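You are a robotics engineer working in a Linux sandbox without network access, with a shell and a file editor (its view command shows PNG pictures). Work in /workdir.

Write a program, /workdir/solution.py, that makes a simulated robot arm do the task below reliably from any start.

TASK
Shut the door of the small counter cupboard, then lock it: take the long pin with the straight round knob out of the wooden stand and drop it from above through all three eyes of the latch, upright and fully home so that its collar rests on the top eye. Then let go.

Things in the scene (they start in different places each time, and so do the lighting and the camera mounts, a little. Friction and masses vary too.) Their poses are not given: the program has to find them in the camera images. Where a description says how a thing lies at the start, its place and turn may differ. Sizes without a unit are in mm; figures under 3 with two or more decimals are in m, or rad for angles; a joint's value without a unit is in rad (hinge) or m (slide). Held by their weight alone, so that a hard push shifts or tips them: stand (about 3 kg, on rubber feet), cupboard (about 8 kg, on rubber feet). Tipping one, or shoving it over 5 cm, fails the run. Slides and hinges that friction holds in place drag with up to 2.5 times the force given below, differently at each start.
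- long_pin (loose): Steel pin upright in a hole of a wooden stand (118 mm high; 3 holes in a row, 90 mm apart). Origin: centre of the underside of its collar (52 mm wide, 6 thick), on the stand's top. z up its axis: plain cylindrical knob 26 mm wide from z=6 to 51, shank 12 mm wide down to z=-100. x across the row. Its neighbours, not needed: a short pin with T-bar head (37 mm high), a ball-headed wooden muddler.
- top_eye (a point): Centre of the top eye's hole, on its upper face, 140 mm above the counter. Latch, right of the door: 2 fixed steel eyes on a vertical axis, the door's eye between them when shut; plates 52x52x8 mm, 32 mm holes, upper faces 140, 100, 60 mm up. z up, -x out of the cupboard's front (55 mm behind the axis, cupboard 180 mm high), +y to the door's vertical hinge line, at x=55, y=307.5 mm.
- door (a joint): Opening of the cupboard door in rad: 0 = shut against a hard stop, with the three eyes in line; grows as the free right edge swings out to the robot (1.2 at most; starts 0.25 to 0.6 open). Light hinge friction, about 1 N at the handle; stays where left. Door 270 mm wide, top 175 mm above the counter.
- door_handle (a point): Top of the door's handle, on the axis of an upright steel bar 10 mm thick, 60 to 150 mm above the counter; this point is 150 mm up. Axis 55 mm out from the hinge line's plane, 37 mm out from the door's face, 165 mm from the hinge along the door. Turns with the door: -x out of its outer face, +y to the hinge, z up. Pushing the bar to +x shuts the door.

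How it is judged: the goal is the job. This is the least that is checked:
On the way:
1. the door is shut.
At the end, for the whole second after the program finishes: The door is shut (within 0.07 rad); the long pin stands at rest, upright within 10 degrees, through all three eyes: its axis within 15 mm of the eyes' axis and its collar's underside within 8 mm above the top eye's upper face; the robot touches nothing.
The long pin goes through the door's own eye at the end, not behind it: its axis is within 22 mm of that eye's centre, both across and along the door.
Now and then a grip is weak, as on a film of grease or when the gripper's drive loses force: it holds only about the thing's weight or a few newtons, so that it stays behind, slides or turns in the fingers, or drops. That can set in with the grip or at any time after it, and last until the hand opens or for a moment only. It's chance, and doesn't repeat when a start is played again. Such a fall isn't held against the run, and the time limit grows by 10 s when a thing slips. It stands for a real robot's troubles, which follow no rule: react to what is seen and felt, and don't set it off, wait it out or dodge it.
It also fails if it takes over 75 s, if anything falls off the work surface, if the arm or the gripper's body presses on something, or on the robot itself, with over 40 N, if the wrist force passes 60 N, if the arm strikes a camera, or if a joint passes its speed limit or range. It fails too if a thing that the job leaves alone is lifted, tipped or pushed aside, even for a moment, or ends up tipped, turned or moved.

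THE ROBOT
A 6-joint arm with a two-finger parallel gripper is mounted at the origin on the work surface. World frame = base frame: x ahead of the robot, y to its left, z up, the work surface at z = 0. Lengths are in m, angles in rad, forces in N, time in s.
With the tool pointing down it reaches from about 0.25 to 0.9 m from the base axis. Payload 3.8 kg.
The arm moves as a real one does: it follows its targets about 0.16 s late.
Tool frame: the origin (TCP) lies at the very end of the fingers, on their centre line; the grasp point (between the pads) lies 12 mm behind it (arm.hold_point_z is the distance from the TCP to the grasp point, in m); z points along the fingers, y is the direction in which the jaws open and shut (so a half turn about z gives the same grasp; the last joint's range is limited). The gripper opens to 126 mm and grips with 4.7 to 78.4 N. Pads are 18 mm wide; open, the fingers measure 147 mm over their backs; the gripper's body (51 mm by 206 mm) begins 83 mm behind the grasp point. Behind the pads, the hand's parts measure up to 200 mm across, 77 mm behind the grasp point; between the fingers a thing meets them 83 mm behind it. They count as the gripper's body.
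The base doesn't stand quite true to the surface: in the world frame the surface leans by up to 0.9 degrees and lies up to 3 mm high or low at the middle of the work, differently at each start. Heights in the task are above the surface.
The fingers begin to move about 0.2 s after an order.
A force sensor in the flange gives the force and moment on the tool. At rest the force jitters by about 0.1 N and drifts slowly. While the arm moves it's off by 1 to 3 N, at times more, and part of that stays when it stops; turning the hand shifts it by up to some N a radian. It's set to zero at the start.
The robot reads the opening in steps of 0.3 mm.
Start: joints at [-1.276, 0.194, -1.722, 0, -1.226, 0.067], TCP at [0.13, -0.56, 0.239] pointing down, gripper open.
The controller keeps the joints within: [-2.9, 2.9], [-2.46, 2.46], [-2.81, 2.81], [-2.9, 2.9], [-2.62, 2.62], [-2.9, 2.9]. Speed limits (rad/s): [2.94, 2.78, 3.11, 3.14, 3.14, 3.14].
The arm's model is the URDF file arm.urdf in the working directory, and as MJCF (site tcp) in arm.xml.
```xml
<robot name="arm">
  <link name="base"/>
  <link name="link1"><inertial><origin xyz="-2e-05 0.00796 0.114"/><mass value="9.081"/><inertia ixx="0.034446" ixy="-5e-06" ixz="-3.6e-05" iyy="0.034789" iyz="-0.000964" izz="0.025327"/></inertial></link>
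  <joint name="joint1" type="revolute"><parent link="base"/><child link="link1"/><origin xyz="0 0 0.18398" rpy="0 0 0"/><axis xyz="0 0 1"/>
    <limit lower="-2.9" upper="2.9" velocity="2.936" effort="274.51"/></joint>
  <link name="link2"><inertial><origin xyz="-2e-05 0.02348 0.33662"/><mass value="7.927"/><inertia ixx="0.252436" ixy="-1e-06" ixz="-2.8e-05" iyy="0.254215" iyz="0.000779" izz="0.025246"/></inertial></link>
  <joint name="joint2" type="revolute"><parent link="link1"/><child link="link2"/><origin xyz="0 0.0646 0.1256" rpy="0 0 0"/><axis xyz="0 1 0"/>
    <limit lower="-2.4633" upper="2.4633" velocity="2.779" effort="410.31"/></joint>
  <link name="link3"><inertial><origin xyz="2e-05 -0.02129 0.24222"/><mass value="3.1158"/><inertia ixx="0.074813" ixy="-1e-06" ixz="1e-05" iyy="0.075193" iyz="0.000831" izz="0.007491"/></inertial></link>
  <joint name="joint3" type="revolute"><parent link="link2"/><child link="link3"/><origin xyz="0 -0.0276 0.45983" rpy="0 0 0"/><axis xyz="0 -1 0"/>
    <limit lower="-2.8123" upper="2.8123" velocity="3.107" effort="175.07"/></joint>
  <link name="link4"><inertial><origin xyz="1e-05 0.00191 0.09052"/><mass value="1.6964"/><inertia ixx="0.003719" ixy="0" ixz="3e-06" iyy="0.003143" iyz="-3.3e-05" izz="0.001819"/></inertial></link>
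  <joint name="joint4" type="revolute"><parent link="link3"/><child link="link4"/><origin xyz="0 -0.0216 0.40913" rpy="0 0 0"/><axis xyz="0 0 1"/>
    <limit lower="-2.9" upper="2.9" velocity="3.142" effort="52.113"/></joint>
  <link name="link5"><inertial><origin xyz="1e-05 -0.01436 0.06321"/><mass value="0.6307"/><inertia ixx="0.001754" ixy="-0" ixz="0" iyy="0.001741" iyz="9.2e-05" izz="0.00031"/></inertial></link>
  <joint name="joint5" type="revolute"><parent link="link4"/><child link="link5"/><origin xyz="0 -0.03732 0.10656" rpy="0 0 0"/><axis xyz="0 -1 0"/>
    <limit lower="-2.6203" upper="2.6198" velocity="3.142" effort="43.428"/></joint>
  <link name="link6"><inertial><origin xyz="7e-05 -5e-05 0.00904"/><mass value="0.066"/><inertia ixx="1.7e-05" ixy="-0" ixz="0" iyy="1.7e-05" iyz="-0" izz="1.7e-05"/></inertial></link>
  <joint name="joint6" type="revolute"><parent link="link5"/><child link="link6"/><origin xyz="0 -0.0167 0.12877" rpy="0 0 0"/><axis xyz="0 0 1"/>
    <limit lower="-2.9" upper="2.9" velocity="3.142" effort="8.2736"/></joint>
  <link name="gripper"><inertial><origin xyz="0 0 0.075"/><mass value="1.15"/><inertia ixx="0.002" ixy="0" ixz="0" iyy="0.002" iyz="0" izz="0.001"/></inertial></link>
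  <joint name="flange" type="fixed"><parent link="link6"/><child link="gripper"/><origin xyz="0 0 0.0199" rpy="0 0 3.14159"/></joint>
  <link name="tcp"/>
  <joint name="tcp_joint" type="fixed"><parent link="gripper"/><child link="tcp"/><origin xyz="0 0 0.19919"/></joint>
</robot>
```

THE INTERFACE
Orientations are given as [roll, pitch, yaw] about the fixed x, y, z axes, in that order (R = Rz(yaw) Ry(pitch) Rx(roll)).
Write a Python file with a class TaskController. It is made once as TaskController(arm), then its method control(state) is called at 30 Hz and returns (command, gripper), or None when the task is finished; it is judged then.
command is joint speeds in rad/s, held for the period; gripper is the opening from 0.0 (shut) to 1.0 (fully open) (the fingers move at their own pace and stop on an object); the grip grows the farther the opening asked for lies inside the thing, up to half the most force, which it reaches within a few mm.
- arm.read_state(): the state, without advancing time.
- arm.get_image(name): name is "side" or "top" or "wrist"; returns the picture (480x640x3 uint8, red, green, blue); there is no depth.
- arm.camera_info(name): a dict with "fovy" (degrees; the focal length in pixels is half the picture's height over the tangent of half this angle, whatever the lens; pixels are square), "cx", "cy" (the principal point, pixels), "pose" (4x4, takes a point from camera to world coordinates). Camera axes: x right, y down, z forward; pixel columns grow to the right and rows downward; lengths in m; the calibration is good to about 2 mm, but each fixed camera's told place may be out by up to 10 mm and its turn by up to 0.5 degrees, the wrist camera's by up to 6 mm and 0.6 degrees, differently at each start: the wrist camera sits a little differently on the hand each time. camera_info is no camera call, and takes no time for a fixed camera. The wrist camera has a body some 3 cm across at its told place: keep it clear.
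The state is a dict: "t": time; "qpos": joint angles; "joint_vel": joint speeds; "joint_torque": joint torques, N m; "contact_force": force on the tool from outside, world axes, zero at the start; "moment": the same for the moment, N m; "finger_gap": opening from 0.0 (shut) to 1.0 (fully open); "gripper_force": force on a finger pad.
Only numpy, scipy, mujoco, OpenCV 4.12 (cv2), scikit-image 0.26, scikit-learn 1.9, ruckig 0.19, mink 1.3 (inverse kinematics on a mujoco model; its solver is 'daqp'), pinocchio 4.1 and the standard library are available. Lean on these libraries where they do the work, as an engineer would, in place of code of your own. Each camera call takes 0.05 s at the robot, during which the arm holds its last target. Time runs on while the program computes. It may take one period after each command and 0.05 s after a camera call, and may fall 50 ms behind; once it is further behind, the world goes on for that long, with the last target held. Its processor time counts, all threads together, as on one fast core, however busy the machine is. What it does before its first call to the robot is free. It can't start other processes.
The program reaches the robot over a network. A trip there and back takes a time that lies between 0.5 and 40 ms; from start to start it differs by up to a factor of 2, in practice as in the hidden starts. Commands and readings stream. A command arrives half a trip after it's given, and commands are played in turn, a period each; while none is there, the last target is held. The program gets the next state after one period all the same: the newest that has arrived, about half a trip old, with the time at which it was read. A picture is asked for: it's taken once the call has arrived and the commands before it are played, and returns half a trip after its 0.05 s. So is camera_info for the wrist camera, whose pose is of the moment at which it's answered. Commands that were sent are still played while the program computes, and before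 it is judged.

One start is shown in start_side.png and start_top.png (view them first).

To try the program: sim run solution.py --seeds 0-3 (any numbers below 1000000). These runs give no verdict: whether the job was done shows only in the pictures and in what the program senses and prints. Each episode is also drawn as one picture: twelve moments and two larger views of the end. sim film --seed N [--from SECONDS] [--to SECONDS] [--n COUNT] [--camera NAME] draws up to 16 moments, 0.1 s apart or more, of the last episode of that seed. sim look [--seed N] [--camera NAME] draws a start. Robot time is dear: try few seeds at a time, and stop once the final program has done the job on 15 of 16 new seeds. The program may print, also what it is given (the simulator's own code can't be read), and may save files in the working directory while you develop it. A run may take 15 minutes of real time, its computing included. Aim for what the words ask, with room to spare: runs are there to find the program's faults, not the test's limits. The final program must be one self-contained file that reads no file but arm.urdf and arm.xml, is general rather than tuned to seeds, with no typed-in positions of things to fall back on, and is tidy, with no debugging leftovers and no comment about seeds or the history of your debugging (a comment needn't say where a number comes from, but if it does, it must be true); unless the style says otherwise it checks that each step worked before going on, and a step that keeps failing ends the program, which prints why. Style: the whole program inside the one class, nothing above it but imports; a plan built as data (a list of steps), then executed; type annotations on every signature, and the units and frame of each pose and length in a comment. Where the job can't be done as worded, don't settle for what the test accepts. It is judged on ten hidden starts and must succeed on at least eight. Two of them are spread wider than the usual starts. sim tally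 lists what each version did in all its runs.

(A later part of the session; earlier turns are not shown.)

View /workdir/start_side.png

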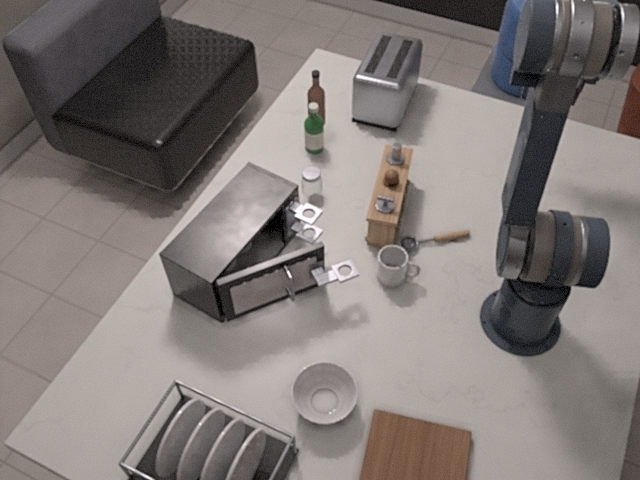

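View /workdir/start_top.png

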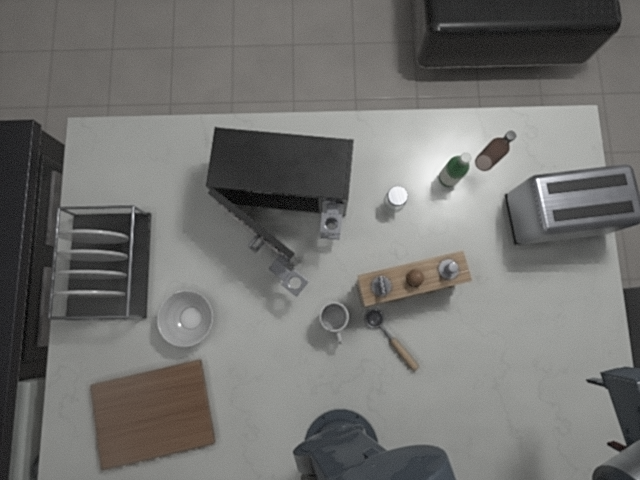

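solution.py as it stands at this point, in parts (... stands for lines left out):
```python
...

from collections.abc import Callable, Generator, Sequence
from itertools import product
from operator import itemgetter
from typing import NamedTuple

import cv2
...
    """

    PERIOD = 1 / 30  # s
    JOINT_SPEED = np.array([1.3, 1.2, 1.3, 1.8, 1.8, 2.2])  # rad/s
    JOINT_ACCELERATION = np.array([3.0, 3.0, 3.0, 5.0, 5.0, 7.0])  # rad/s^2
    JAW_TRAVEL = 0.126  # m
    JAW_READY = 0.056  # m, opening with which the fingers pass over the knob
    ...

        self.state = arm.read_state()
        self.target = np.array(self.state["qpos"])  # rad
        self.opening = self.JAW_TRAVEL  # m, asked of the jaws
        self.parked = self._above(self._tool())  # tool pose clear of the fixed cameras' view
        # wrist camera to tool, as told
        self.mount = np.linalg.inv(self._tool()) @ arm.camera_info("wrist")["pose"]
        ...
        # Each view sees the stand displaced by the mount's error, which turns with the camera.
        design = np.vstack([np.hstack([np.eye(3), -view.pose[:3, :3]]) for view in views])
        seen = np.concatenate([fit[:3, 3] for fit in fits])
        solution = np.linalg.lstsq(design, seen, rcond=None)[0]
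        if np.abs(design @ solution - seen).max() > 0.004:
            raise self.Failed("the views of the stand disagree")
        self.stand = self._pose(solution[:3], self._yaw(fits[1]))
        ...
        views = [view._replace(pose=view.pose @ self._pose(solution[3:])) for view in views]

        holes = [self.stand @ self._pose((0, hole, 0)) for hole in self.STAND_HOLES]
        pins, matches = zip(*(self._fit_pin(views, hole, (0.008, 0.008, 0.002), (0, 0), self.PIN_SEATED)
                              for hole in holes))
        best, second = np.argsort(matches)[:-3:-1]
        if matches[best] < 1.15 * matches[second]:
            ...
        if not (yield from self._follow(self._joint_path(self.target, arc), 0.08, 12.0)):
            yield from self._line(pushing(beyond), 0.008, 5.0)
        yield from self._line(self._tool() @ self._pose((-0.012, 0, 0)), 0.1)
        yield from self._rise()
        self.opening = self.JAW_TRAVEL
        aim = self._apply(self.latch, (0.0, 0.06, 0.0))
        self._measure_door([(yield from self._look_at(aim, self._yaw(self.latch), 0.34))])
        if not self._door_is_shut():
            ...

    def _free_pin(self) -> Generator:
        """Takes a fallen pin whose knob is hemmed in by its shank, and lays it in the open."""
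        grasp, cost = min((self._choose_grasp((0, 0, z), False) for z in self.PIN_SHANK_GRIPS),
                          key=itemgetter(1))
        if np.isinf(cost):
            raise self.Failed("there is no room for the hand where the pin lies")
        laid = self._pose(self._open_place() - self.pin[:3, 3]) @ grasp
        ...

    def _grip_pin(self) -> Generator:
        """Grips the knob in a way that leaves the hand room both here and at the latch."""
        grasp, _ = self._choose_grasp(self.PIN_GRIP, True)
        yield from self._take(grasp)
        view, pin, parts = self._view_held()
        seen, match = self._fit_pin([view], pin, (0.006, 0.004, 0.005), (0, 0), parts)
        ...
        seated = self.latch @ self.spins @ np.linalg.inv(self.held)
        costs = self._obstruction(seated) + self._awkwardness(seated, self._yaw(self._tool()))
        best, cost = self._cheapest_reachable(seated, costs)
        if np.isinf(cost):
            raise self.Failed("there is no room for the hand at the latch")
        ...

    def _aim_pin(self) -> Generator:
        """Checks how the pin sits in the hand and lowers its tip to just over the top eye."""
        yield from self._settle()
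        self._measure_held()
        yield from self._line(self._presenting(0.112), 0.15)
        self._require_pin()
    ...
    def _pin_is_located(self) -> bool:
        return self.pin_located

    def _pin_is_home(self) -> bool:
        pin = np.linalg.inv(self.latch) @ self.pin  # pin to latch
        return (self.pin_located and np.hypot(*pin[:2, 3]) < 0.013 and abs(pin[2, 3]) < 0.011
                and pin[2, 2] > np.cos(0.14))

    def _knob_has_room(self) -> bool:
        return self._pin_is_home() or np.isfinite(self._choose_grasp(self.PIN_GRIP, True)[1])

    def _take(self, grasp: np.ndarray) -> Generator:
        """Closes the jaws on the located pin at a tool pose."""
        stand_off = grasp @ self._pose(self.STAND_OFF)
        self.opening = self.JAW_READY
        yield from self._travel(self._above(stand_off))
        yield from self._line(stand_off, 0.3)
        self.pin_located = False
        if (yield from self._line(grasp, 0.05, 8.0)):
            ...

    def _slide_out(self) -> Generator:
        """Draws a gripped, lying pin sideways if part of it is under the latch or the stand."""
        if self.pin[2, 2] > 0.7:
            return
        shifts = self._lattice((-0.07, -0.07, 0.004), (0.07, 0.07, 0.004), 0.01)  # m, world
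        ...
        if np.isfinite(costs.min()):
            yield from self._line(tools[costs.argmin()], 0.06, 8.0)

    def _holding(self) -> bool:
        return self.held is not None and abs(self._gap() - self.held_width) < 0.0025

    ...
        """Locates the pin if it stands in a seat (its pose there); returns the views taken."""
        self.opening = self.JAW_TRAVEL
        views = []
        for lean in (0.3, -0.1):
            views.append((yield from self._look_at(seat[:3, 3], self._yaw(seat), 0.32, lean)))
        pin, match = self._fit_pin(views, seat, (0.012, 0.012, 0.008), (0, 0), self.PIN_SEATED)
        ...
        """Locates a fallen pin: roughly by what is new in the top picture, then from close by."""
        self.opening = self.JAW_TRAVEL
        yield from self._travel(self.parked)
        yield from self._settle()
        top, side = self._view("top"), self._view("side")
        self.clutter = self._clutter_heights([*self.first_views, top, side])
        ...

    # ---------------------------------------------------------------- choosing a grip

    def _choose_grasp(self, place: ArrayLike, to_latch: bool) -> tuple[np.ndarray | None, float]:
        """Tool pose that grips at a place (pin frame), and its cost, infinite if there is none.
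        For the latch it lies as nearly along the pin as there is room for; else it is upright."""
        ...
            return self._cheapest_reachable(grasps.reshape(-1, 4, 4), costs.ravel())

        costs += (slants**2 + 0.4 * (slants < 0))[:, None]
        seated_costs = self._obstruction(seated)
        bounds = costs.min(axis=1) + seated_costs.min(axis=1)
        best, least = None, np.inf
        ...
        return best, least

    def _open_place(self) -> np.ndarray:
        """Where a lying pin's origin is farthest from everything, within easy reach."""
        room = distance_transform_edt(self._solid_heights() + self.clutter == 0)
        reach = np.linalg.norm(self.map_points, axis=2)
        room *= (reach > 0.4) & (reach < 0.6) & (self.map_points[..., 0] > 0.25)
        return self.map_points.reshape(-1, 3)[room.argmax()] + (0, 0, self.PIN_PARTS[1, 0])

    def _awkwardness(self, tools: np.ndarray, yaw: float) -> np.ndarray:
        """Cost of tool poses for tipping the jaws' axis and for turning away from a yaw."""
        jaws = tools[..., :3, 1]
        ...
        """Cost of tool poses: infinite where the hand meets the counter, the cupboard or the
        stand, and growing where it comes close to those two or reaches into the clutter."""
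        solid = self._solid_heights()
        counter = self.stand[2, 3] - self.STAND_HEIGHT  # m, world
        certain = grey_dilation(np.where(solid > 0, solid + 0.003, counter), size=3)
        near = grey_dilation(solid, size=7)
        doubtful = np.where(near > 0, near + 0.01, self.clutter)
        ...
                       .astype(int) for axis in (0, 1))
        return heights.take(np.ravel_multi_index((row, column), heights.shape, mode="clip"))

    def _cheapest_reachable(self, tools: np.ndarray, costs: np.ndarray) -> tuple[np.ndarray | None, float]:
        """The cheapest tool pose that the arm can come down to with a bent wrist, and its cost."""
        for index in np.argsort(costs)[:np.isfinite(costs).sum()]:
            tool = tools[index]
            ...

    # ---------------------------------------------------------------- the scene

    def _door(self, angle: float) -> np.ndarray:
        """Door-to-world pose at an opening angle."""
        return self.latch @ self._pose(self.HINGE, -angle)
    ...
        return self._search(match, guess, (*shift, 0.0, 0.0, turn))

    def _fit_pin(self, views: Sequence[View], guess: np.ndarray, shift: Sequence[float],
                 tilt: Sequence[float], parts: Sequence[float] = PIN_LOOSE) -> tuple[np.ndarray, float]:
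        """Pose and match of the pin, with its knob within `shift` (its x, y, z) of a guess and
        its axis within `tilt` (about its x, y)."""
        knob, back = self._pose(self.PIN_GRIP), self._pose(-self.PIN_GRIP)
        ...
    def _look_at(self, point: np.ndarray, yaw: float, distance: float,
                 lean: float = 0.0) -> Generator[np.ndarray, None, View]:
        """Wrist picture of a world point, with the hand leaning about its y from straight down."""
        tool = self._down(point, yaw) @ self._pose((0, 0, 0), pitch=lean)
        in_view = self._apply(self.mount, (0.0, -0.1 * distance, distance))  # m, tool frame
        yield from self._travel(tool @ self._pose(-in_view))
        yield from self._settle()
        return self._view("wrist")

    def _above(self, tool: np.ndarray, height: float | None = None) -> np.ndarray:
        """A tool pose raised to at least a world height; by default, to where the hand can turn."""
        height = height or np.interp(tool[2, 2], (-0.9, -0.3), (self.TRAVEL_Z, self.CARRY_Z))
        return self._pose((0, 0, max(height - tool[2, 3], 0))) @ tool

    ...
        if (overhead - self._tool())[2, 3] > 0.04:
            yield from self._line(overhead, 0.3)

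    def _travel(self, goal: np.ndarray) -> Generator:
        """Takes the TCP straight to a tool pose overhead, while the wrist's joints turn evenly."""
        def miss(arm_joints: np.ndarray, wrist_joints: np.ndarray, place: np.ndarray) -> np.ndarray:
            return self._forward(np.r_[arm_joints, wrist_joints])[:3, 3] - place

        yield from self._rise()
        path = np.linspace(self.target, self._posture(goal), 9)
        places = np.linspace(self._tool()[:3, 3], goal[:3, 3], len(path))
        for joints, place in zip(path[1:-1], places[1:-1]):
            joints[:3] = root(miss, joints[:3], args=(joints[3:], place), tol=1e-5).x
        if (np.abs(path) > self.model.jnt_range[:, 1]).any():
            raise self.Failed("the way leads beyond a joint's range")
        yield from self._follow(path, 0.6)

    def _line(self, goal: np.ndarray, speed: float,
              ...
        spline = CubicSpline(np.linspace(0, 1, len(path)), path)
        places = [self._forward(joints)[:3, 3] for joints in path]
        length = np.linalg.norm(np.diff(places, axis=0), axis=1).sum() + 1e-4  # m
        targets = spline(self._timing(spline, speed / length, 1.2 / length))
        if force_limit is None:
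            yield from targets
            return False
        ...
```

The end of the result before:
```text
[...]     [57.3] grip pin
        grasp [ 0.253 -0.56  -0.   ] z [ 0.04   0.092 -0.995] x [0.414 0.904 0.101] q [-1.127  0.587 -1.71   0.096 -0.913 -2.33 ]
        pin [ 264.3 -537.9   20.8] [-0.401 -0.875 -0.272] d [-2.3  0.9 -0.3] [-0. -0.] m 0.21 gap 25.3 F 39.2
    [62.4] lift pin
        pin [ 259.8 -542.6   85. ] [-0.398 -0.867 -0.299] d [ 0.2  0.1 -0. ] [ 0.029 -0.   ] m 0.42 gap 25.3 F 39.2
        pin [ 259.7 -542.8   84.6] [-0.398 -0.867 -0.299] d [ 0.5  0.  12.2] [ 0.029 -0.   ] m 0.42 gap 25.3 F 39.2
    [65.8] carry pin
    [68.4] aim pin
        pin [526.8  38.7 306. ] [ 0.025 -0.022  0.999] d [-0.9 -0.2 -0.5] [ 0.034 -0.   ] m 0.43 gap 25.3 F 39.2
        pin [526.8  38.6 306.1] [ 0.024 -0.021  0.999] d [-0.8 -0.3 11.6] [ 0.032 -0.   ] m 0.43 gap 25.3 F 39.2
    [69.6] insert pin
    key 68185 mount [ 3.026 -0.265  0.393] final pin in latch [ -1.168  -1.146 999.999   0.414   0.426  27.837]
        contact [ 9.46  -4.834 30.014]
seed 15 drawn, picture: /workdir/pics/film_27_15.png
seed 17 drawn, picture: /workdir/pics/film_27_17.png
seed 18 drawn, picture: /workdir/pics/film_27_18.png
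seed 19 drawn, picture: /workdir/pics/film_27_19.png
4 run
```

```bash
cd /workdir; python - <<'E'
import sys;sys.path.insert(0,'dev')
import ed;from ed import *
rep("[1.3, 1.2, 1.3, 1.8, 1.8, 2.2]","[1.7, 1.5, 1.7, 2.1, 2.1, 2.4]")
rep("[3.0, 3.0, 3.0, 5.0, 5.0, 7.0]","[4.0, 4.0, 4.5, 7.0, 7.0, 9.0]")
rep("yield from self._follow(path, 0.6)","yield from self._follow(path, 0.8)")
rep("        targets = spline(self._timing(spline, speed / length, 1.2 / length))\n","        acceleration = 1.2 if self._holding() else 2.2  # m/s^2\n        targets = spline(self._timing(spline, speed / length, acceleration / length))\n")
rep("""        yield from self._rise()
        self.opening = self.JAW_TRAVEL
""","""        yield from self._rise()
        self.opening = self.JAW_READY
""")
ed.s=ed.s.replace("        self.opening = self.JAW_TRAVEL\n","")
rep("for lean in (0.3, -0.1):","for lean in (-0.1, 0.3):  # rad")
rep('''    def _travel(self, goal: np.ndarray) -> Generator:
        """Takes the TCP straight to a tool pose overhead, while the wrist's joints turn evenly."""''','''    def _travel(self, goal: np.ndarray, posture: np.ndarray | None = None) -> Generator:
        """Takes the TCP straight to a tool pose overhead, while the wrist's joints turn evenly.
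        It ends near the joint angles `posture`, if they are given."""''')
rep("        path = np.linspace(self.target, self._posture(goal), 9)\n","        end = self._posture(goal) if posture is None else self._inverse(goal, posture)\n        path = np.linspace(self.target, end, 9)\n")
rep("        yield from self._travel(self._above(stand_off))\n","        posture = self._posture(self._above(grasp, self.CARRY_Z))  # as it was planned\n        yield from self._travel(self._above(stand_off), posture)\n")
between("        if self.pin[2, 2] > 0.7:","    def _holding",'''        roofs = grey_dilation(self._solid_heights(), size=7)
        axis = self._apply(self.pin, [(0, 0, z) for z in np.linspace(-0.1, 0.05, 16)])
        if self.pin[2, 2] > 0.7 or (axis[:, 2] > self._heights_at(roofs, axis) - 0.02).all():
            return
        shifts = self._lattice((-0.07, -0.07, 0.004), (0.07, 0.07, 0.004), 0.01)  # m, world
        covered = (self._heights_at(roofs, axis + shifts[:, None]) > 0).any(axis=1)
        tools = np.array([self._pose(shift) for shift in shifts]) @ self._tool()
        costs = self._obstruction(tools) + 20 * np.linalg.norm(shifts, axis=1) + 5 * covered
        if np.isfinite(costs.min()):
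            yield from self._line(tools[costs.argmin()], 0.06, 8.0)

''')
between("        room = distance_transform_edt","    def _awkwardness",'''        room = self.MAP_CELL * distance_transform_edt(self._solid_heights() + self.clutter == 0)
        places = self.map_points + (0, 0, self._counter_z() + self.PIN_PARTS[1, 0])
        merit = room.clip(0, 0.15) - 0.1 * np.linalg.norm(places - self.pin[:3, 3], axis=2)
        reach = np.linalg.norm(places, axis=2)
        merit[(reach < 0.4) | (reach > 0.6) | (places[..., 0] < 0.25)] = -np.inf
        return places.reshape(-1, 3)[merit.argmax()]

''')
rep("is farthest from everything,","is well away from everything,")
rep("        counter = self.stand[2, 3] - self.STAND_HEIGHT  # m, world\n","")
rep("solid + 0.003, counter)","solid + 0.003, self._counter_z())")
rep("    def _door(self, angle",'''    def _counter_z(self) -> float:
        """World height (m) of the counter under the stand."""
        return self.stand[2, 3] - self.STAND_HEIGHT

    def _door(self, angle''')
between("        grasp, cost = min((self._choose","        if np.isinf(cost):","        grasp, cost = self._choose_shank_grasp()\n")
rep("        grasp, _ = self._choose_grasp(self.PIN_GRIP, True)\n","""        grasp, cost = self._choose_knob_grasp()
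        if np.isinf(cost):
            raise self.Failed("there is no room for the hand at the knob")
""")
rep("        return self._pin_is_home() or np.isfinite(self._choose_grasp(self.PIN_GRIP, True)[1])\n","""        detour = 5.0  # cost of moving the pin first
        return (self._pin_stands()
                or self._choose_knob_grasp()[1] < self._choose_shank_grasp()[1] + detour)
""")
rep("if self.pin[2, 2] > 0.7 or","if self._pin_stands() or")
rep("    def _pin_is_home","    def _pin_stands(self) -> bool:\n        return self.pin[2, 2] > 0.7\n\n    def _pin_is_home")
rep("from operator import itemgetter\n","")
between("    def _choose_grasp","        seated_costs = self","""    def _grips(self, place: ArrayLike, slants: np.ndarray, depth: float) -> np.ndarray:
        \"\"\"Tool-to-pin poses [slant, spin] with the TCP `depth` (m) beyond a place (pin frame).
        A slant is the hand's angle from the pin's axis, positive with the camera facing the tip.\"\"\"
        fingers = self._down((0, 0, -depth), 0.0)
        return np.array([self.spins @ self._pose(place, pitch=slant) @ fingers for slant in slants])

    def _grasp_costs(self, grasps: np.ndarray) -> np.ndarray:
        return (self._obstruction(grasps) + self._obstruction(grasps @ self._pose(self.STAND_OFF))
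                + self._awkwardness(grasps, self._yaw(self.stand)))

    def _choose_shank_grasp(self) -> tuple[np.ndarray | None, float]:
        \"\"\"Tool pose on a lying pin's shank, as upright as there is room for, and its cost.\"\"\"
        slants = np.radians([-110, -100, -90, -80, -70, 70, 80, 90, 100, 110])
        grips = [self._grips((0, 0, z), slants, 0.005) for z in self.PIN_SHANK_GRIPS]
        grasps = self.pin @ np.reshape(grips, (-1, 4, 4))
        leaning = 1 + grasps[:, 2, 2]
        return self._cheapest_reachable(grasps, self._grasp_costs(grasps) + 4 * leaning)

    def _choose_knob_grasp(self) -> tuple[np.ndarray | None, float]:
        \"\"\"Tool pose on the knob, as nearly along the pin as there is room for, and its cost.\"\"\"
        slants = np.radians(range(-100, 101, 10))
        grips = self._grips(self.PIN_GRIP, slants, self.arm.hold_point_z)
        grasps, seated = self.pin @ grips, self.latch @ grips
        costs = self._grasp_costs(grasps) + (slants**2 + 0.4 * (slants < 0))[:, None]
""")
rep("""    def _cheapest_reachable(self, tools: np.ndarray, costs: np.ndarray) -> tuple[np.ndarray | None, float]:
        \"\"\"The cheapest tool pose that the arm can come down to with a bent wrist, and its cost.\"\"\"""","""    def _cheapest_reachable(self, tools: np.ndarray,
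                            costs: np.ndarray) -> tuple[np.ndarray | None, float]:
        \"\"\"The cheapest tool pose that the arm can come down to with its wrist bent and its elbow
        not folded up, and its cost, which is infinite if there is none.\"\"\"""")
rep("""        solution = np.linalg.lstsq(design, seen, rcond=None)[0]
""","""        prior = np.diag([0, 0, 0, 0.02, 0.02, 0.02])  # the error is small
        solution = np.linalg.solve(design.T @ design + prior, design.T @ seen)
""")
rep("""        pins, matches = zip(*(self._fit_pin(views, hole, (0.008, 0.008, 0.002), (0, 0), self.PIN_SEATED)
""","""        play = (0.008, 0.008, 0.002)  # m, stand frame
        pins, matches = zip(*(self._fit_pin(views, hole, play, (0, 0), self.PIN_SEATED)
""")
rep("tilt: Sequence[float], parts: Sequence[float] = PIN_LOOSE) ->","tilt: Sequence[float],\n                 parts: Sequence[float] = PIN_LOOSE) ->")
between("        tool = self._down(point, yaw) @","        yield from self._settle()\n        return self._view","""        in_view = self._apply(self.mount, (0.0, -0.1 * distance, distance))  # m, tool frame
        leaning, upright = (self._down(point, yaw) @ self._pose((0, 0, 0), pitch=pitch)
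                            @ self._pose(-in_view) for pitch in (lean, 0.0))
        try:
            yield from self._travel(leaning)
        except self.Failed:  # at the edge of the arm's reach
            yield from self._travel(upright)
""")
save()
E
python dev/t11.py 2>&1 | tail -1; awk 'length>100{print FILENAME": "FNR}' solution.py; cat solution.py | sed -n 18,520p
```

```bash
cd /workdir; for s in $(seq 100 195); do sim look --seed $s --camera top; done | sed 's/picture: //' > dev/looks.txt; cat > dev/t12.py <<'E'
import sys;sys.path.insert(0,'dev')
from off import *
R=[];o=C._find_rectangle
for f in open('dev/looks.txt').read().split():
    im=cv2.imread(f);C.arm.get_image=lambda n:im[...,::-1].copy();cs=[]
    def w(*a,**k):
        r=o(*a,**k);cs.append(r);return r
    C._find_rectangle=w;list(C._survey());v=C.first_views[0];im=im.copy()
    for (p,c),sz in zip(cs,(C.CUPBOARD_SIZE,C.STAND_SIZE)):
        cv2.polylines(im,[C._project(v,C._apply(p,np.array([[1,1,0],[1,-1,0],[-1,-1,0],[-1,1,0]])*[sz[0]/2,sz[1]/2,0])).round().astype('i4')],True,(0,0,255),1)
    R.append((cs[0][1],cs[1][1],*C.latch[:2,3],C._yaw(C.latch),*C.stand[:2,3],C._yaw(C.stand),im[50:410,110:560]))
A=np.array([r[:-1] for r in R]);print(A.min(0),A.max(0),np.median(A,0),A.argmin(0)+100,A.argmax(0)+100,sep='\n')
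tile([R[i][-1] for i in [*np.argsort(A[:,0])[:4],*np.argsort(A[:,1])[:8],*A.argmax(0)[[2,3,5]],A.argmin(0)[6]]],4)
E
python dev/t12.py
```

View /workdir/dev/m.png

```text
AttributeError: 'TaskController' object has no attribute '_choose_grasp'. Did you mean: '_choose_knob_grasp'?


class TaskController:
    """Shuts the cupboard's door and locks it with the long pin.

    Units are m, rad, N and s throughout. A pose is a 4x4 matrix into the world frame, and a point
    is in the world frame, unless its comment names another. The other frames are:
      tool:  origin at the TCP, z along the fingers, y along the jaws' travel, camera towards +x;
      latch: origin at the top eye's centre, z up, x into the cupboard, y towards the hinge;
      door:  the latch frame moved to the hinge line, turning with the door;
      stand: origin at the middle hole on the top face, z up, y along the row;
      pin:   origin under the collar, z towards the knob.
    Whatever takes time is a generator that yields one joint target (rad) per control period.
    """

    PERIOD = 1 / 30  # s
    JOINT_SPEED = np.array([1.7, 1.5, 1.7, 2.1, 2.1, 2.4])  # rad/s
    JOINT_ACCELERATION = np.array([4.0, 4.0, 4.5, 7.0, 7.0, 9.0])  # rad/s^2
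    JAW_TRAVEL = 0.126  # m
    JAW_READY = 0.056  # m, opening with which the fingers pass over the knob
    TRAVEL_Z = 0.27  # m, world: TCP height at which the empty hand clears everything
    CARRY_Z = 0.335  # m, world: TCP height at which the hanging pin clears everything
    STAND_OFF = (0.0, 0.0, -0.05)  # m, tool frame: from a grip to where the fingers are clear
    WRIST_CENTRE = (0.0, 0.0, -0.348)  # m, tool frame
    HAND_BOXES = (  # m, tool frame: opposite corners, with the jaws at JAW_READY
        ((-0.010, 0.028, -0.045), (0.010, 0.040, 0.0)),  # finger
        ((-0.010, -0.040, -0.045), (0.010, -0.028, 0.0)),  # finger
        ((-0.015, -0.065, -0.088), (0.015, 0.065, -0.045)),  # finger roots
        ((-0.028, -0.103, -0.160), (0.028, 0.103, -0.088)),  # body
        ((0.030, -0.012, -0.210), (0.112, 0.048, -0.150)),  # camera, with room to spare
        ((-0.045, -0.045, -0.280), (0.045, 0.045, -0.160)),  # flange
        ((-0.075, -0.075, -0.400), (0.075, 0.075, -0.280)),  # wrist
    )
    MAP_CELL = 0.005  # m
    MAP_CORNERS = np.array([(0.0, -0.8), (1.1, 0.8)])  # m, world x and y covered by height maps

    CUPBOARD_SIZE = (0.158, 0.360)  # m, its top along latch x and y
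    CUPBOARD_CENTRE = np.array([0.134, 0.142, 0.040])  # m, latch frame: middle of its top
    EYE_HEIGHT = 0.140  # m above the counter
    HINGE = np.array([0.055, 0.3075, 0.0])  # m, latch frame
    DOOR_FACE, DOOR_BACK, DOOR_EDGE, DOOR_TOP = -0.018, -0.002, -0.270, 0.035  # m, door x, x, y, z
    DOOR_SHUT = 0.02  # rad, widest measured opening that counts as shut
    CUPBOARD_BLOCKS = (  # m, latch frame: least x and y, greatest x and y, top z
        ((0.055, -0.038), (0.213, 0.322), 0.040),  # carcass
        ((0.037, 0.037), (0.055, 0.310), 0.035),  # shut door
        ((-0.026, -0.026), (0.055, 0.026), 0.0),  # eyes
        ((-0.020, 0.026), (0.040, 0.080), -0.040),  # arm of the door's eye
        ((-0.005, 0.135), (0.040, 0.150), 0.010),  # handle
    )
    STAND_SIZE = (0.080, 0.280)  # m, its top along stand x and y
    STAND_HEIGHT = 0.118  # m above the counter
    STAND_HOLES = (-0.090, 0.0, 0.090)  # m, stand y
    # m, pin frame: radius, lowest z and highest z of the knob, the collar and the shank
    PIN_PARTS = np.array([(0.013, 0.006, 0.051), (0.026, 0.0, 0.006), (0.006, -0.100, 0.0)])
    PIN_LOOKS = 0.97  # share of those radii at which its edges show in a picture
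    PIN_SLOPE = 0.2  # rad, of its axis when it lies on its collar and its tip
    # Rise (m) and pitch (rad) from lying so: on its knob, on top of something, or propped up.
    FALLEN_GUESSES = ((0, 0), (0, 0.5), (0.12, 0), (0.04, -0.4), (0.04, 0.2), (0.08, -0.8),
                      (0.08, -0.3), (0.08, 0.3), (0.14, 0.4))
    PIN_GRIP = np.array([0.0, 0.0, 0.027])  # m, pin frame: where the pads hold the knob
    PIN_SHANK_GRIPS = (-0.03, -0.055, -0.08)  # m, pin z: where they may hold the shank
    # How much the knob's end, the knob's sides, the collar and the shank count in a match.
    PIN_LOOSE, PIN_SEATED = (0.6, 1, 1, 1.4), (1, 0.4, 1, 0)
    PIN_HELD, PIN_HELD_ASKEW = (1, 0, 1, 0), (0.5, 0, 1, 1)
    PIN_SEEN = 0.3  # least outline match (1 is perfect) that counts as the pin
    PIN_SEEN_HELD = 0.2  # the same when the fingers hide part of it

    class Failed(Exception):
        """A step did not achieve what it is for."""

    class Step(NamedTuple):
        name: str
        action: Callable[[], Generator]
        fallback: str  # the step to go back to when this one fails
        skip_if: Callable[[], bool] | None = None

    class View(NamedTuple):
        colour: np.ndarray  # logarithm of the picture's red, green and blue
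        edges: np.ndarray  # see _edge_field
        pose: np.ndarray  # camera to world
        focal: float  # pixels
        centre: np.ndarray  # pixels

    def __init__(self, arm: object) -> None:
        cv2.setNumThreads(1)
        self.arm = arm
        self.model = mujoco.MjModel.from_xml_path("arm.xml")
        self.kinematics = mink.Configuration(self.model)
        self.tcp_task = mink.FrameTask("tcp", "site", 1.0, 0.3, lm_damping=1e-3)
        self.joint_limits = [mink.ConfigurationLimit(self.model, min_distance_from_limits=0.05)]
        self.pin_outline = self._pin_outline()
        self.hand_points = np.concatenate([self._lattice(*box, 0.02) for box in self.HAND_BOXES])
        ticks = [np.arange(low, high, self.MAP_CELL) for low, high in self.MAP_CORNERS.T]
        self.map_points = np.stack(np.meshgrid(*ticks, 0.0, indexing="ij"), axis=-1)[:, :, 0]
        self.spins = np.array([self._pose((0, 0, 0), a) for a in np.radians(range(0, 360, 15))])
        self.rng = np.random.default_rng(0)

        self.state = arm.read_state()
        self.target = np.array(self.state["qpos"])  # rad
        self.opening = self.JAW_TRAVEL  # m, asked of the jaws
        self.parked = self._above(self._tool())  # tool pose clear of the fixed cameras' view
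        # wrist camera to tool, as told
        self.mount = np.linalg.inv(self._tool()) @ arm.camera_info("wrist")["pose"]
        self.mount_error = np.zeros(3)  # m, wrist camera frame: its true place less its told place
        self.first_views = []  # top and side, before anything has moved
        self.clutter = np.zeros(self.map_points.shape[:2])  # m, world: height map of other things
        self.stand = np.eye(4)  # stand to world
        self.pin_hole = 0.0  # m, stand y of the long pin's hole
        self.latch = np.eye(4)  # latch to world
        self.door_angle = np.inf  # rad
        self.pin = np.eye(4)  # pin to world, as last seen or held
        self.pin_located = False  # whether it still rests where it was seen
        self.false_leads = []  # m, world: places where a fallen pin was looked for in vain
        self.held = None  # pin to tool, while it is gripped
        self.held_width = 0.0  # m, of the pin where it is gripped
        self.held_bias = np.eye(4)  # gripped pin as the wrist camera sees it, to gripped pin
        self.misses = 0  # insertions that were blocked with the present grip
        self.script = self._execute(self._plan())

    def control(self, state: dict) -> tuple[np.ndarray, float] | None:
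        self.state = state
        if self._holding():
            self.pin = self._forward(state["qpos"]) @ self.held
        target = next(self.script, None)
        if target is None:
            return None
        speeds = (target - self.target) / self.PERIOD
        self.target = target
        return speeds, self.opening / self.JAW_TRAVEL

    # ---------------------------------------------------------------- plan

    def _plan(self) -> list[Step]:
        step = self.Step
        return [
            step("survey", self._survey, "survey"),
            step("measure stand", self._measure_stand, "measure stand"),
            step("measure latch", self._measure_latch, "measure latch"),
            step("find pin", self._find_pin, "find pin", self._pin_is_located),
            step("shut door", self._shut_door, "measure latch", self._door_is_shut),
            step("free pin", self._free_pin, "find pin", self._knob_has_room),
            step("grip pin", self._grip_pin, "find pin", self._pin_is_home),
            step("lift pin", self._lift_pin, "find pin", self._pin_is_home),
            step("carry pin", self._carry_pin, "find pin", self._pin_is_home),
            step("aim pin", self._aim_pin, "find pin", self._pin_is_home),
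            step("insert pin", self._insert_pin, "aim pin", self._pin_is_home),
            step("let go", self._let_go, "let go", self._pin_is_home),
            step("check lock", self._check_lock, "find pin"),
        ]

    def _execute(self, plan: list[Step], tries: int = 4) -> Generator:
        names = [step.name for step in plan]
        failures = dict.fromkeys(names, 0)
        index = 0
        while index < len(plan):
            step = plan[index]
            try:
                if not (step.skip_if and step.skip_if()):
                    yield from step.action()
                index += 1
            except self.Failed as reason:
                failures[step.name] += 1
                print(f"{self.state['t']:.1f} s: '{step.name}' failed: {reason}")
                if failures[step.name] == tries:
                    print(f"Giving up: '{step.name}' failed {tries} times.")
                    return
                index = names.index(step.fallback)
        print("The door is shut and the pin is home.")

    # ---------------------------------------------------------------- steps

    def _survey(self) -> Generator:
        """Finds the dark cupboard top and the wooden stand, roughly, in the top camera."""
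        yield self.target
        self.first_views = [self._view("top"), self._view("side")]
        top = self.first_views[0]
        darkness = -top.colour.mean(axis=2)
        woodiness = 2 * np.clip(top.colour[..., 0] - top.colour[..., 2], 0, 0.5)
        cupboard, cupboard_contrast = self._find_rectangle(
            top, darkness, self.CUPBOARD_SIZE, self.EYE_HEIGHT + self.CUPBOARD_CENTRE[2],
            np.radians(np.arange(-50, 51, 2.5)), open_front=True, roughness_cost=8.0)
        self.stand, stand_contrast = self._find_rectangle(
            top, woodiness, self.STAND_SIZE, self.STAND_HEIGHT, np.radians(np.arange(-90, 90, 4)))
        self.latch = cupboard @ self._pose(-self.CUPBOARD_CENTRE)
        if min(cupboard_contrast, stand_contrast) < 0.1:
            raise self.Failed("the cupboard or the stand is not in the top picture")

    def _measure_stand(self) -> Generator:
        """Measures the stand and the wrist camera's mount from three sides, and picks the pin."""
        x, y = np.array(self.STAND_SIZE) / 2
        outline = self._polyline([(x, y, 0), (x, -y, 0), (-x, -y, 0), (-x, y, 0), (x, y, 0)], 20)
        bearing = np.arctan2(self.stand[1, 3], self.stand[0, 3])
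        views, fits = [], []
        for turn, lean in ((-1.3, 0.25), (0.0, -0.2), (1.3, 0.25)):  # rad
            view = yield from self._look_at(self.stand[:3, 3], bearing + turn, 0.37, lean)
            fit, match = self._fit_outline([view], outline, self.stand, (0.045, 0.045, 0.015), 0.4)
            if match < 0.35:
                raise self.Failed("the stand's outline is not in the wrist picture")
            self.stand = fit
            views.append(view)
            fits.append(fit)

        # Each view sees the stand displaced by the mount's error, which turns with the camera.
        design = np.vstack([np.hstack([np.eye(3), -view.pose[:3, :3]]) for view in views])
        seen = np.concatenate([fit[:3, 3] for fit in fits])
        prior = np.diag([0, 0, 0, 0.02, 0.02, 0.02])  # the error is small
        solution = np.linalg.solve(design.T @ design + prior, design.T @ seen)
        if np.abs(design @ solution - seen).max() > 0.004:
            raise self.Failed("the views of the stand disagree")
        self.stand = self._pose(solution[:3], self._yaw(fits[1]))
        self.mount_error += solution[3:]
        views = [view._replace(pose=view.pose @ self._pose(solution[3:])) for view in views]

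        holes = [self.stand @ self._pose((0, hole, 0)) for hole in self.STAND_HOLES]
        play = (0.008, 0.008, 0.002)  # m, stand frame
        pins, matches = zip(*(self._fit_pin(views, hole, play, (0, 0), self.PIN_SEATED)
                              for hole in holes))
        best, second = np.argsort(matches)[:-3:-1]
        if matches[best] < 1.15 * matches[second]:
            raise self.Failed("the long pin cannot be told from its neighbours")
        self.pin, self.pin_hole, self.pin_located = pins[best], self.STAND_HOLES[best], True

    def _measure_latch(self) -> Generator:
        """Measures the top eye and the door's opening from two sides."""
        half, front, top = 0.026, self.HINGE[0], self.CUPBOARD_CENTRE[2]  # m, latch frame
        side = self.CUPBOARD_CENTRE[1] - self.CUPBOARD_SIZE[1] / 2
        plate = [(half, half, 0), (-half, half, 0), (-half, -half, 0), (half, -half, 0)]
        corner = [(front, 0.2, top), (front, side, top), (0.17, side, top)]
        outline = np.concatenate(
            [self._polyline(plate, 10), self._ring(0.016, 0.0), self._polyline(corner, 20)])
        aim = self._apply(self.latch, (0.0, 0.04, 0.0))
        views = []
        for turn in (-1.0, 0.0):
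            views.append((yield from self._look_at(aim, self._yaw(self.latch) + turn, 0.34)))
        rough, _ = self._fit_outline(views, outline, self.latch, (0.035, 0.035, 0.0), 0.12)
        latch, match = self._fit_outline(views, outline, rough, (0.006, 0.006, 0.012), 0.03)
        if match < 0.35:
            raise self.Failed("the latch's outline is not in the wrist pictures")
        self.latch = latch
        self._measure_door(views)

    def _shut_door(self) -> Generator:
        """Pushes the door's face with the closed fingertips until the stop is felt."""
        def pushing(angle: float) -> np.ndarray:
            """Tool pose with the fingers against the door, between its handle and its edge."""
            fingertips = (self.DOOR_FACE - 0.009, -0.225, self.DOOR_TOP - 0.020)  # m, door frame
            return self._down(self._apply(self._door(angle), fingertips), self._yaw(self.latch))

        start, ajar, beyond = self.door_angle + 0.11, 0.03, -0.04  # rad
        self.opening = 0.0
        yield from self._travel(self._above(pushing(start)))
        if (yield from self._line(pushing(start), 0.15, 12.0)):
            raise self.Failed("the fingers met something in front of the door")
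        arc = [pushing(angle) for angle in np.linspace(start, ajar, 9)[1:]]
        if not (yield from self._follow(self._joint_path(self.target, arc), 0.08, 12.0)):
            yield from self._line(pushing(beyond), 0.008, 5.0)
        yield from self._line(self._tool() @ self._pose((-0.012, 0, 0)), 0.1)
        yield from self._rise()
        self.opening = self.JAW_READY
        aim = self._apply(self.latch, (0.0, 0.06, 0.0))
        self._measure_door([(yield from self._look_at(aim, self._yaw(self.latch), 0.34))])
        if not self._door_is_shut():
            raise self.Failed(f"the door is still {self.door_angle:.3f} rad open")

    def _find_pin(self) -> Generator:
        """Finds the pin after a slip: in the latch, back in its hole, or wherever it fell."""
        yield from self._let_go()
        hole = self.stand @ self._pose((0, self.pin_hole, 0))
        if np.linalg.norm((self.pin - self.latch)[:2, 3]) < 0.06:
            self._measure_door((yield from self._look_in(self.latch)))
        elif np.linalg.norm((self.pin - hole)[:2, 3]) < 0.02:
            yield from self._look_in(hole)
        if not self.pin_located:
            yield from self._search_counter()
        if not self.pin_located:
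            raise self.Failed("the pin is nowhere to be seen")

    def _free_pin(self) -> Generator:
        """Takes a fallen pin whose knob is hemmed in by its shank, and lays it in the open."""
        grasp, cost = self._choose_shank_grasp()
        if np.isinf(cost):
            raise self.Failed("there is no room for the hand where the pin lies")
        laid = self._pose(self._open_place() - self.pin[:3, 3]) @ grasp
        yield from self._take(grasp)
        yield from self._slide_out()
        if (yield from self._line(self._above(self._tool()), 0.2, 15.0)):
            raise self.Failed("the pin did not come along")
        yield from self._travel(self._above(laid))
        yield from self._line(self._pose((0, 0, 0.012)) @ laid, 0.35)
        yield from self._line(self._pose((0, 0, -0.008)) @ laid, 0.02, 4.0)
        yield from self._let_go()
        yield from self._look_closely([self._spun(self.pin, np.cross((0, 0, 1), self.pin[:3, 2]))])
        if not self.pin_located:
            raise self.Failed("the pin is not where it was laid")

    def _grip_pin(self) -> Generator:
        """Grips the knob in a way that leaves the hand room both here and at the latch."""
        grasp, cost = self._choose_knob_grasp()
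        if np.isinf(cost):
            raise self.Failed("there is no room for the hand at the knob")
        yield from self._take(grasp)
        view, pin, parts = self._view_held()
        seen, match = self._fit_pin([view], pin, (0.006, 0.004, 0.005), (0, 0), parts)
        self.held_bias = np.linalg.inv(pin) @ seen if match > self.PIN_SEEN_HELD else np.eye(4)
        self.misses = 0

    def _lift_pin(self) -> Generator:
        """Lifts the pin a little, sets it back if it is slipping, and else lifts it clear."""
        yield from self._slide_out()
        grasp = self._tool()
        if (yield from self._line(self._pose((0, 0, 0.06)) @ grasp, 0.1, 15.0)):
            raise self.Failed("the pin is caught" if self._holding() else "the pin stayed behind")
        slide = -self._measure_held()[2, 3]  # m
        if slide > 0.01 or not self._grip_is_firm():
            yield from self._line(self._pose((0, 0, slide)) @ grasp, 0.03, 5.0)
            raise self.Failed("the pin is slipping in the fingers")
        yield from self._line(self._above(self._tool(), self.CARRY_Z), 0.3)
        self._require_pin()

    def _carry_pin(self) -> Generator:
        """Brings the pin upright over the latch, high enough even if it slides on the way."""
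        seated = self.latch @ self.spins @ np.linalg.inv(self.held)
        costs = self._obstruction(seated) + self._awkwardness(seated, self._yaw(self._tool()))
        best, cost = self._cheapest_reachable(seated, costs)
        if np.isinf(cost):
            raise self.Failed("there is no room for the hand at the latch")
        yield from self._travel(self._above(best, self.CARRY_Z))
        self._require_pin()

    def _aim_pin(self) -> Generator:
        """Checks how the pin sits in the hand and lowers its tip to just over the top eye."""
        yield from self._settle()
        self._measure_held()
        yield from self._line(self._presenting(0.112), 0.15)
        self._require_pin()

    def _insert_pin(self) -> Generator:
        """Lowers the pin through the eyes until its collar is felt to land."""
        if not (yield from self._line(self._presenting(0.006), 0.03, 5.0)):
            yield from self._line(self._presenting(-0.012), 0.01, 4.0)
        if not self._holding():
            return  # the last step checks where it went
        unmoved = np.allclose(self._measure_held(), np.eye(4))
        short = (self._tool() @ self.held - self.latch)[2, 3]  # m
        if short > 0.012:
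            yield from self._line(self._above(self._tool(), self.CARRY_Z), 0.15)
            if unmoved:
                # The jaws fix the pin in all but its swing about their axis: try to either side.
                self.misses += 1
                swing = self._pose(self.PIN_GRIP, pitch=0.08 * self.misses * (-1) ** self.misses)
                self.held = self.held @ swing @ self._pose(-self.PIN_GRIP)
            raise self.Failed(f"the pin stopped {1000 * short:.0f} mm short of home")

    def _let_go(self) -> Generator:
        self.held = None
        yield from self._jaws(self.JAW_READY)
        if self._gap() < self.JAW_READY - 0.01:
            raise self.Failed("the jaws did not open")
        if self._tool()[2, 3] < self.TRAVEL_Z:
            yield from self._line(self._tool() @ self._pose(self.STAND_OFF), 0.2)

    def _check_lock(self) -> Generator:
        if not self.pin_located:
            self._measure_door((yield from self._look_in(self.latch)))
        if not self._pin_is_home():
            raise self.Failed("the pin is not home in the latch")
        if not self._door_is_shut():
            raise self.Failed("the door is open")

    # ---------------------------------------------------------------- keeping track of the pin

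    def _pin_is_located(self) -> bool:
        return self.pin_located

    def _pin_stands(self) -> bool:
        return self.pin[2, 2] > 0.7

    def _pin_is_home(self) -> bool:
        pin = np.linalg.inv(self.latch) @ self.pin  # pin to latch
        return (self.pin_located and np.hypot(*pin[:2, 3]) < 0.013 and abs(pin[2, 3]) < 0.011
                and pin[2, 2] > np.cos(0.14))

    def _knob_has_room(self) -> bool:
        detour = 5.0  # cost of moving the pin first
        return (self._pin_stands()
                or self._choose_knob_grasp()[1] < self._choose_shank_grasp()[1] + detour)

    def _take(self, grasp: np.ndarray) -> Generator:
        """Closes the jaws on the located pin at a tool pose."""
        stand_off = grasp @ self._pose(self.STAND_OFF)
        self.opening = self.JAW_READY
        posture = self._posture(self._above(grasp, self.CARRY_Z))  # as it was planned
        yield from self._travel(self._above(stand_off), posture)
        yield from self._line(stand_off, 0.3)
        self.pin_located = False
        if (yield from self._line(grasp, 0.05, 8.0)):
            raise self.Failed("the fingers met something on the way to the pin")
        yield from self._jaws(0.0)
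        tool = self._forward(self.state["qpos"])
        self.held = np.linalg.inv(tool) @ self._spun(self.pin, tool[:3, 1])
        self.held[1, 3] = 0.0  # the jaws centre it
        on_knob = np.linalg.inv(self.held)[2, 3] > 0
        self.held_width = 2 * self.PIN_PARTS[0 if on_knob else 2, 0]
        if not (self._holding() and self._grip_is_firm()):
            raise self.Failed("no firm grip on the pin")

    def _slide_out(self) -> Generator:
        """Draws a gripped, lying pin sideways if part of it is under the latch or the stand."""
        roofs = grey_dilation(self._solid_heights(), size=7)
        axis = self._apply(self.pin, [(0, 0, z) for z in np.linspace(-0.1, 0.05, 16)])
        if self._pin_stands() or (axis[:, 2] > self._heights_at(roofs, axis) - 0.02).all():
            return
        shifts = self._lattice((-0.07, -0.07, 0.004), (0.07, 0.07, 0.004), 0.01)  # m, world
        covered = (self._heights_at(roofs, axis + shifts[:, None]) > 0).any(axis=1)
        tools = np.array([self._pose(shift) for shift in shifts]) @ self._tool()
        costs = self._obstruction(tools) + 20 * np.linalg.norm(shifts, axis=1) + 5 * covered
        if np.isfinite(costs.min()):
            yield from self._line(tools[costs.argmin()], 0.06, 8.0)

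    def _holding(self) -> bool:
        return self.held is not None and abs(self._gap() - self.held_width) < 0.0025

    def _grip_is_firm(self) -> bool:
        return self.state["gripper_force"] > 20.0

    def _require_pin(self) -> None:
        if not self._holding():
            raise self.Failed("the pin has left the fingers")

    def _presenting(self, height: float) -> np.ndarray:
        """Tool pose, turned as now, with the held pin upright at a height (m) over the top eye."""
        pin = self._spun(self.latch @ self._pose((0, 0, height)), (self._tool() @ self.held)[:3, 1])
        return pin @ np.linalg.inv(self.held)

    def _view_held(self) -> tuple[View, np.ndarray, Sequence[float]]:
        """Wrist view without the fingers' edges, the pose at which the held pin should be, and
        which of its parts show from there."""
        view = self._view("wrist")
        tool = view.pose @ np.linalg.inv(self.mount @ self._pose(self.mount_error))
        for side in (1, -1):
            finger = list(product((-0.011, 0.011), (0.009 * side, 0.029 * side), (-0.046, 0.002)))
            corners = self._project(view, self._apply(tool, finger)).astype(np.int32)
            cv2.fillConvexPoly(view.edges, cv2.convexHull(corners), (0, 0))
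        shank_shows = self.held[0, 2] < -0.4
        return view, tool @ self.held, self.PIN_HELD_ASKEW if shank_shows else self.PIN_HELD

    def _measure_held(self) -> np.ndarray:
        """Updates the pin's pose in the hand if it has clearly slid or swung. Returns the new
        pose in the frame of the old one."""
        self._require_pin()
        view, pin, parts = self._view_held()
        expected = pin @ self.held_bias
        # Held askew, the pin swings more readily, and its shank shows the swing more surely.
        askew = parts == self.PIN_HELD_ASKEW
        across, swing, doubt = ((0.008, 0.003), 0.6, 1.15) if askew else ((0.003, 0.001), 0.2, 1.4)
        _, unmoved = self._fit_pin([view], expected, (0.001, across[1], 0.003), (0, 0.035), parts)
        seen, moved = self._fit_pin([view], expected @ self._pose((0, 0, -0.012)),
                                    (*across, 0.022), (0, swing), parts)
        if moved < max(doubt * unmoved, self.PIN_SEEN_HELD):
            return np.eye(4)
        change = np.linalg.inv(expected) @ seen
        self.held = self.held @ change
        return change

    def _look_in(self, seat: np.ndarray) -> Generator[np.ndarray, None, list[View]]:
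        """Locates the pin if it stands in a seat (its pose there); returns the views taken."""
        views = []
        for lean in (-0.1, 0.3):  # rad
            views.append((yield from self._look_at(seat[:3, 3], self._yaw(seat), 0.32, lean)))
        pin, match = self._fit_pin(views, seat, (0.012, 0.012, 0.008), (0, 0), self.PIN_SEATED)
        if match > self.PIN_SEEN:
            self.pin, self.pin_located = pin, True
        return views

    def _search_counter(self) -> Generator:
        """Locates a fallen pin: roughly by what is new in the top picture, then from close by."""
        yield from self._travel(self.parked)
        yield from self._settle()
        top, side = self._view("top"), self._view("side")
        self.clutter = self._clutter_heights([*self.first_views, top, side])
        self.pin = self._spot_fallen_pin(top)

        # The top camera gives no height: the guesses lie along its line of sight.
        sight = top.pose[:3, 3] - self.pin[:3, 3]
        yield from self._look_closely([
            self._pose(sight * rise / sight[2]) @ self.pin @ self._pose((0, 0, 0), pitch=pitch)
            for rise, pitch in self.FALLEN_GUESSES])
        if not self.pin_located:
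            self.false_leads.append(self.pin[:3, 3])

    def _look_closely(self, guesses: Sequence[np.ndarray]) -> Generator:
        """Locates a lying pin from three sides, if it is near one of the guessed poses."""
        aim = self._apply(guesses[0], (0, 0, -0.02))
        bearing = np.arctan2(aim[1], aim[0])
        side = 1.0 if self.target[5] < 0 else -1.0  # rad, the one the hand is turned to
        views = []
        for turn, lean in ((side, -0.1), (0.0, 0.15), (-side, -0.1)):
            views.append((yield from self._look_at(aim, bearing + turn, 0.44, lean)))
        for guess in guesses:
            pin, match = self._fit_pin(views, guess, (0.02, 0.025, 0.035), (0.2, 0.3))
            if match > 0.7 * self.PIN_SEEN:
                pin, match = self._fit_pin(views, pin, (0.012, 0.005, 0.008), (0.05, 0.25))
            if match > self.PIN_SEEN:
```

```text
Traceback (most recent call last):
  File "/workdir/dev/t12.py", line 8, in <module>
    C._find_rectangle=w;list(C._survey());v=C.first_views[0];im=im.copy()
                        ~~~~^^^^^^^^^^^^^
  File "/workdir/solution.py", line 203, in _survey
    raise self.Failed("the cupboard or the stand is not in the top picture")
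solution.TaskController.Failed: the cupboard or the stand is not in the top picture
```

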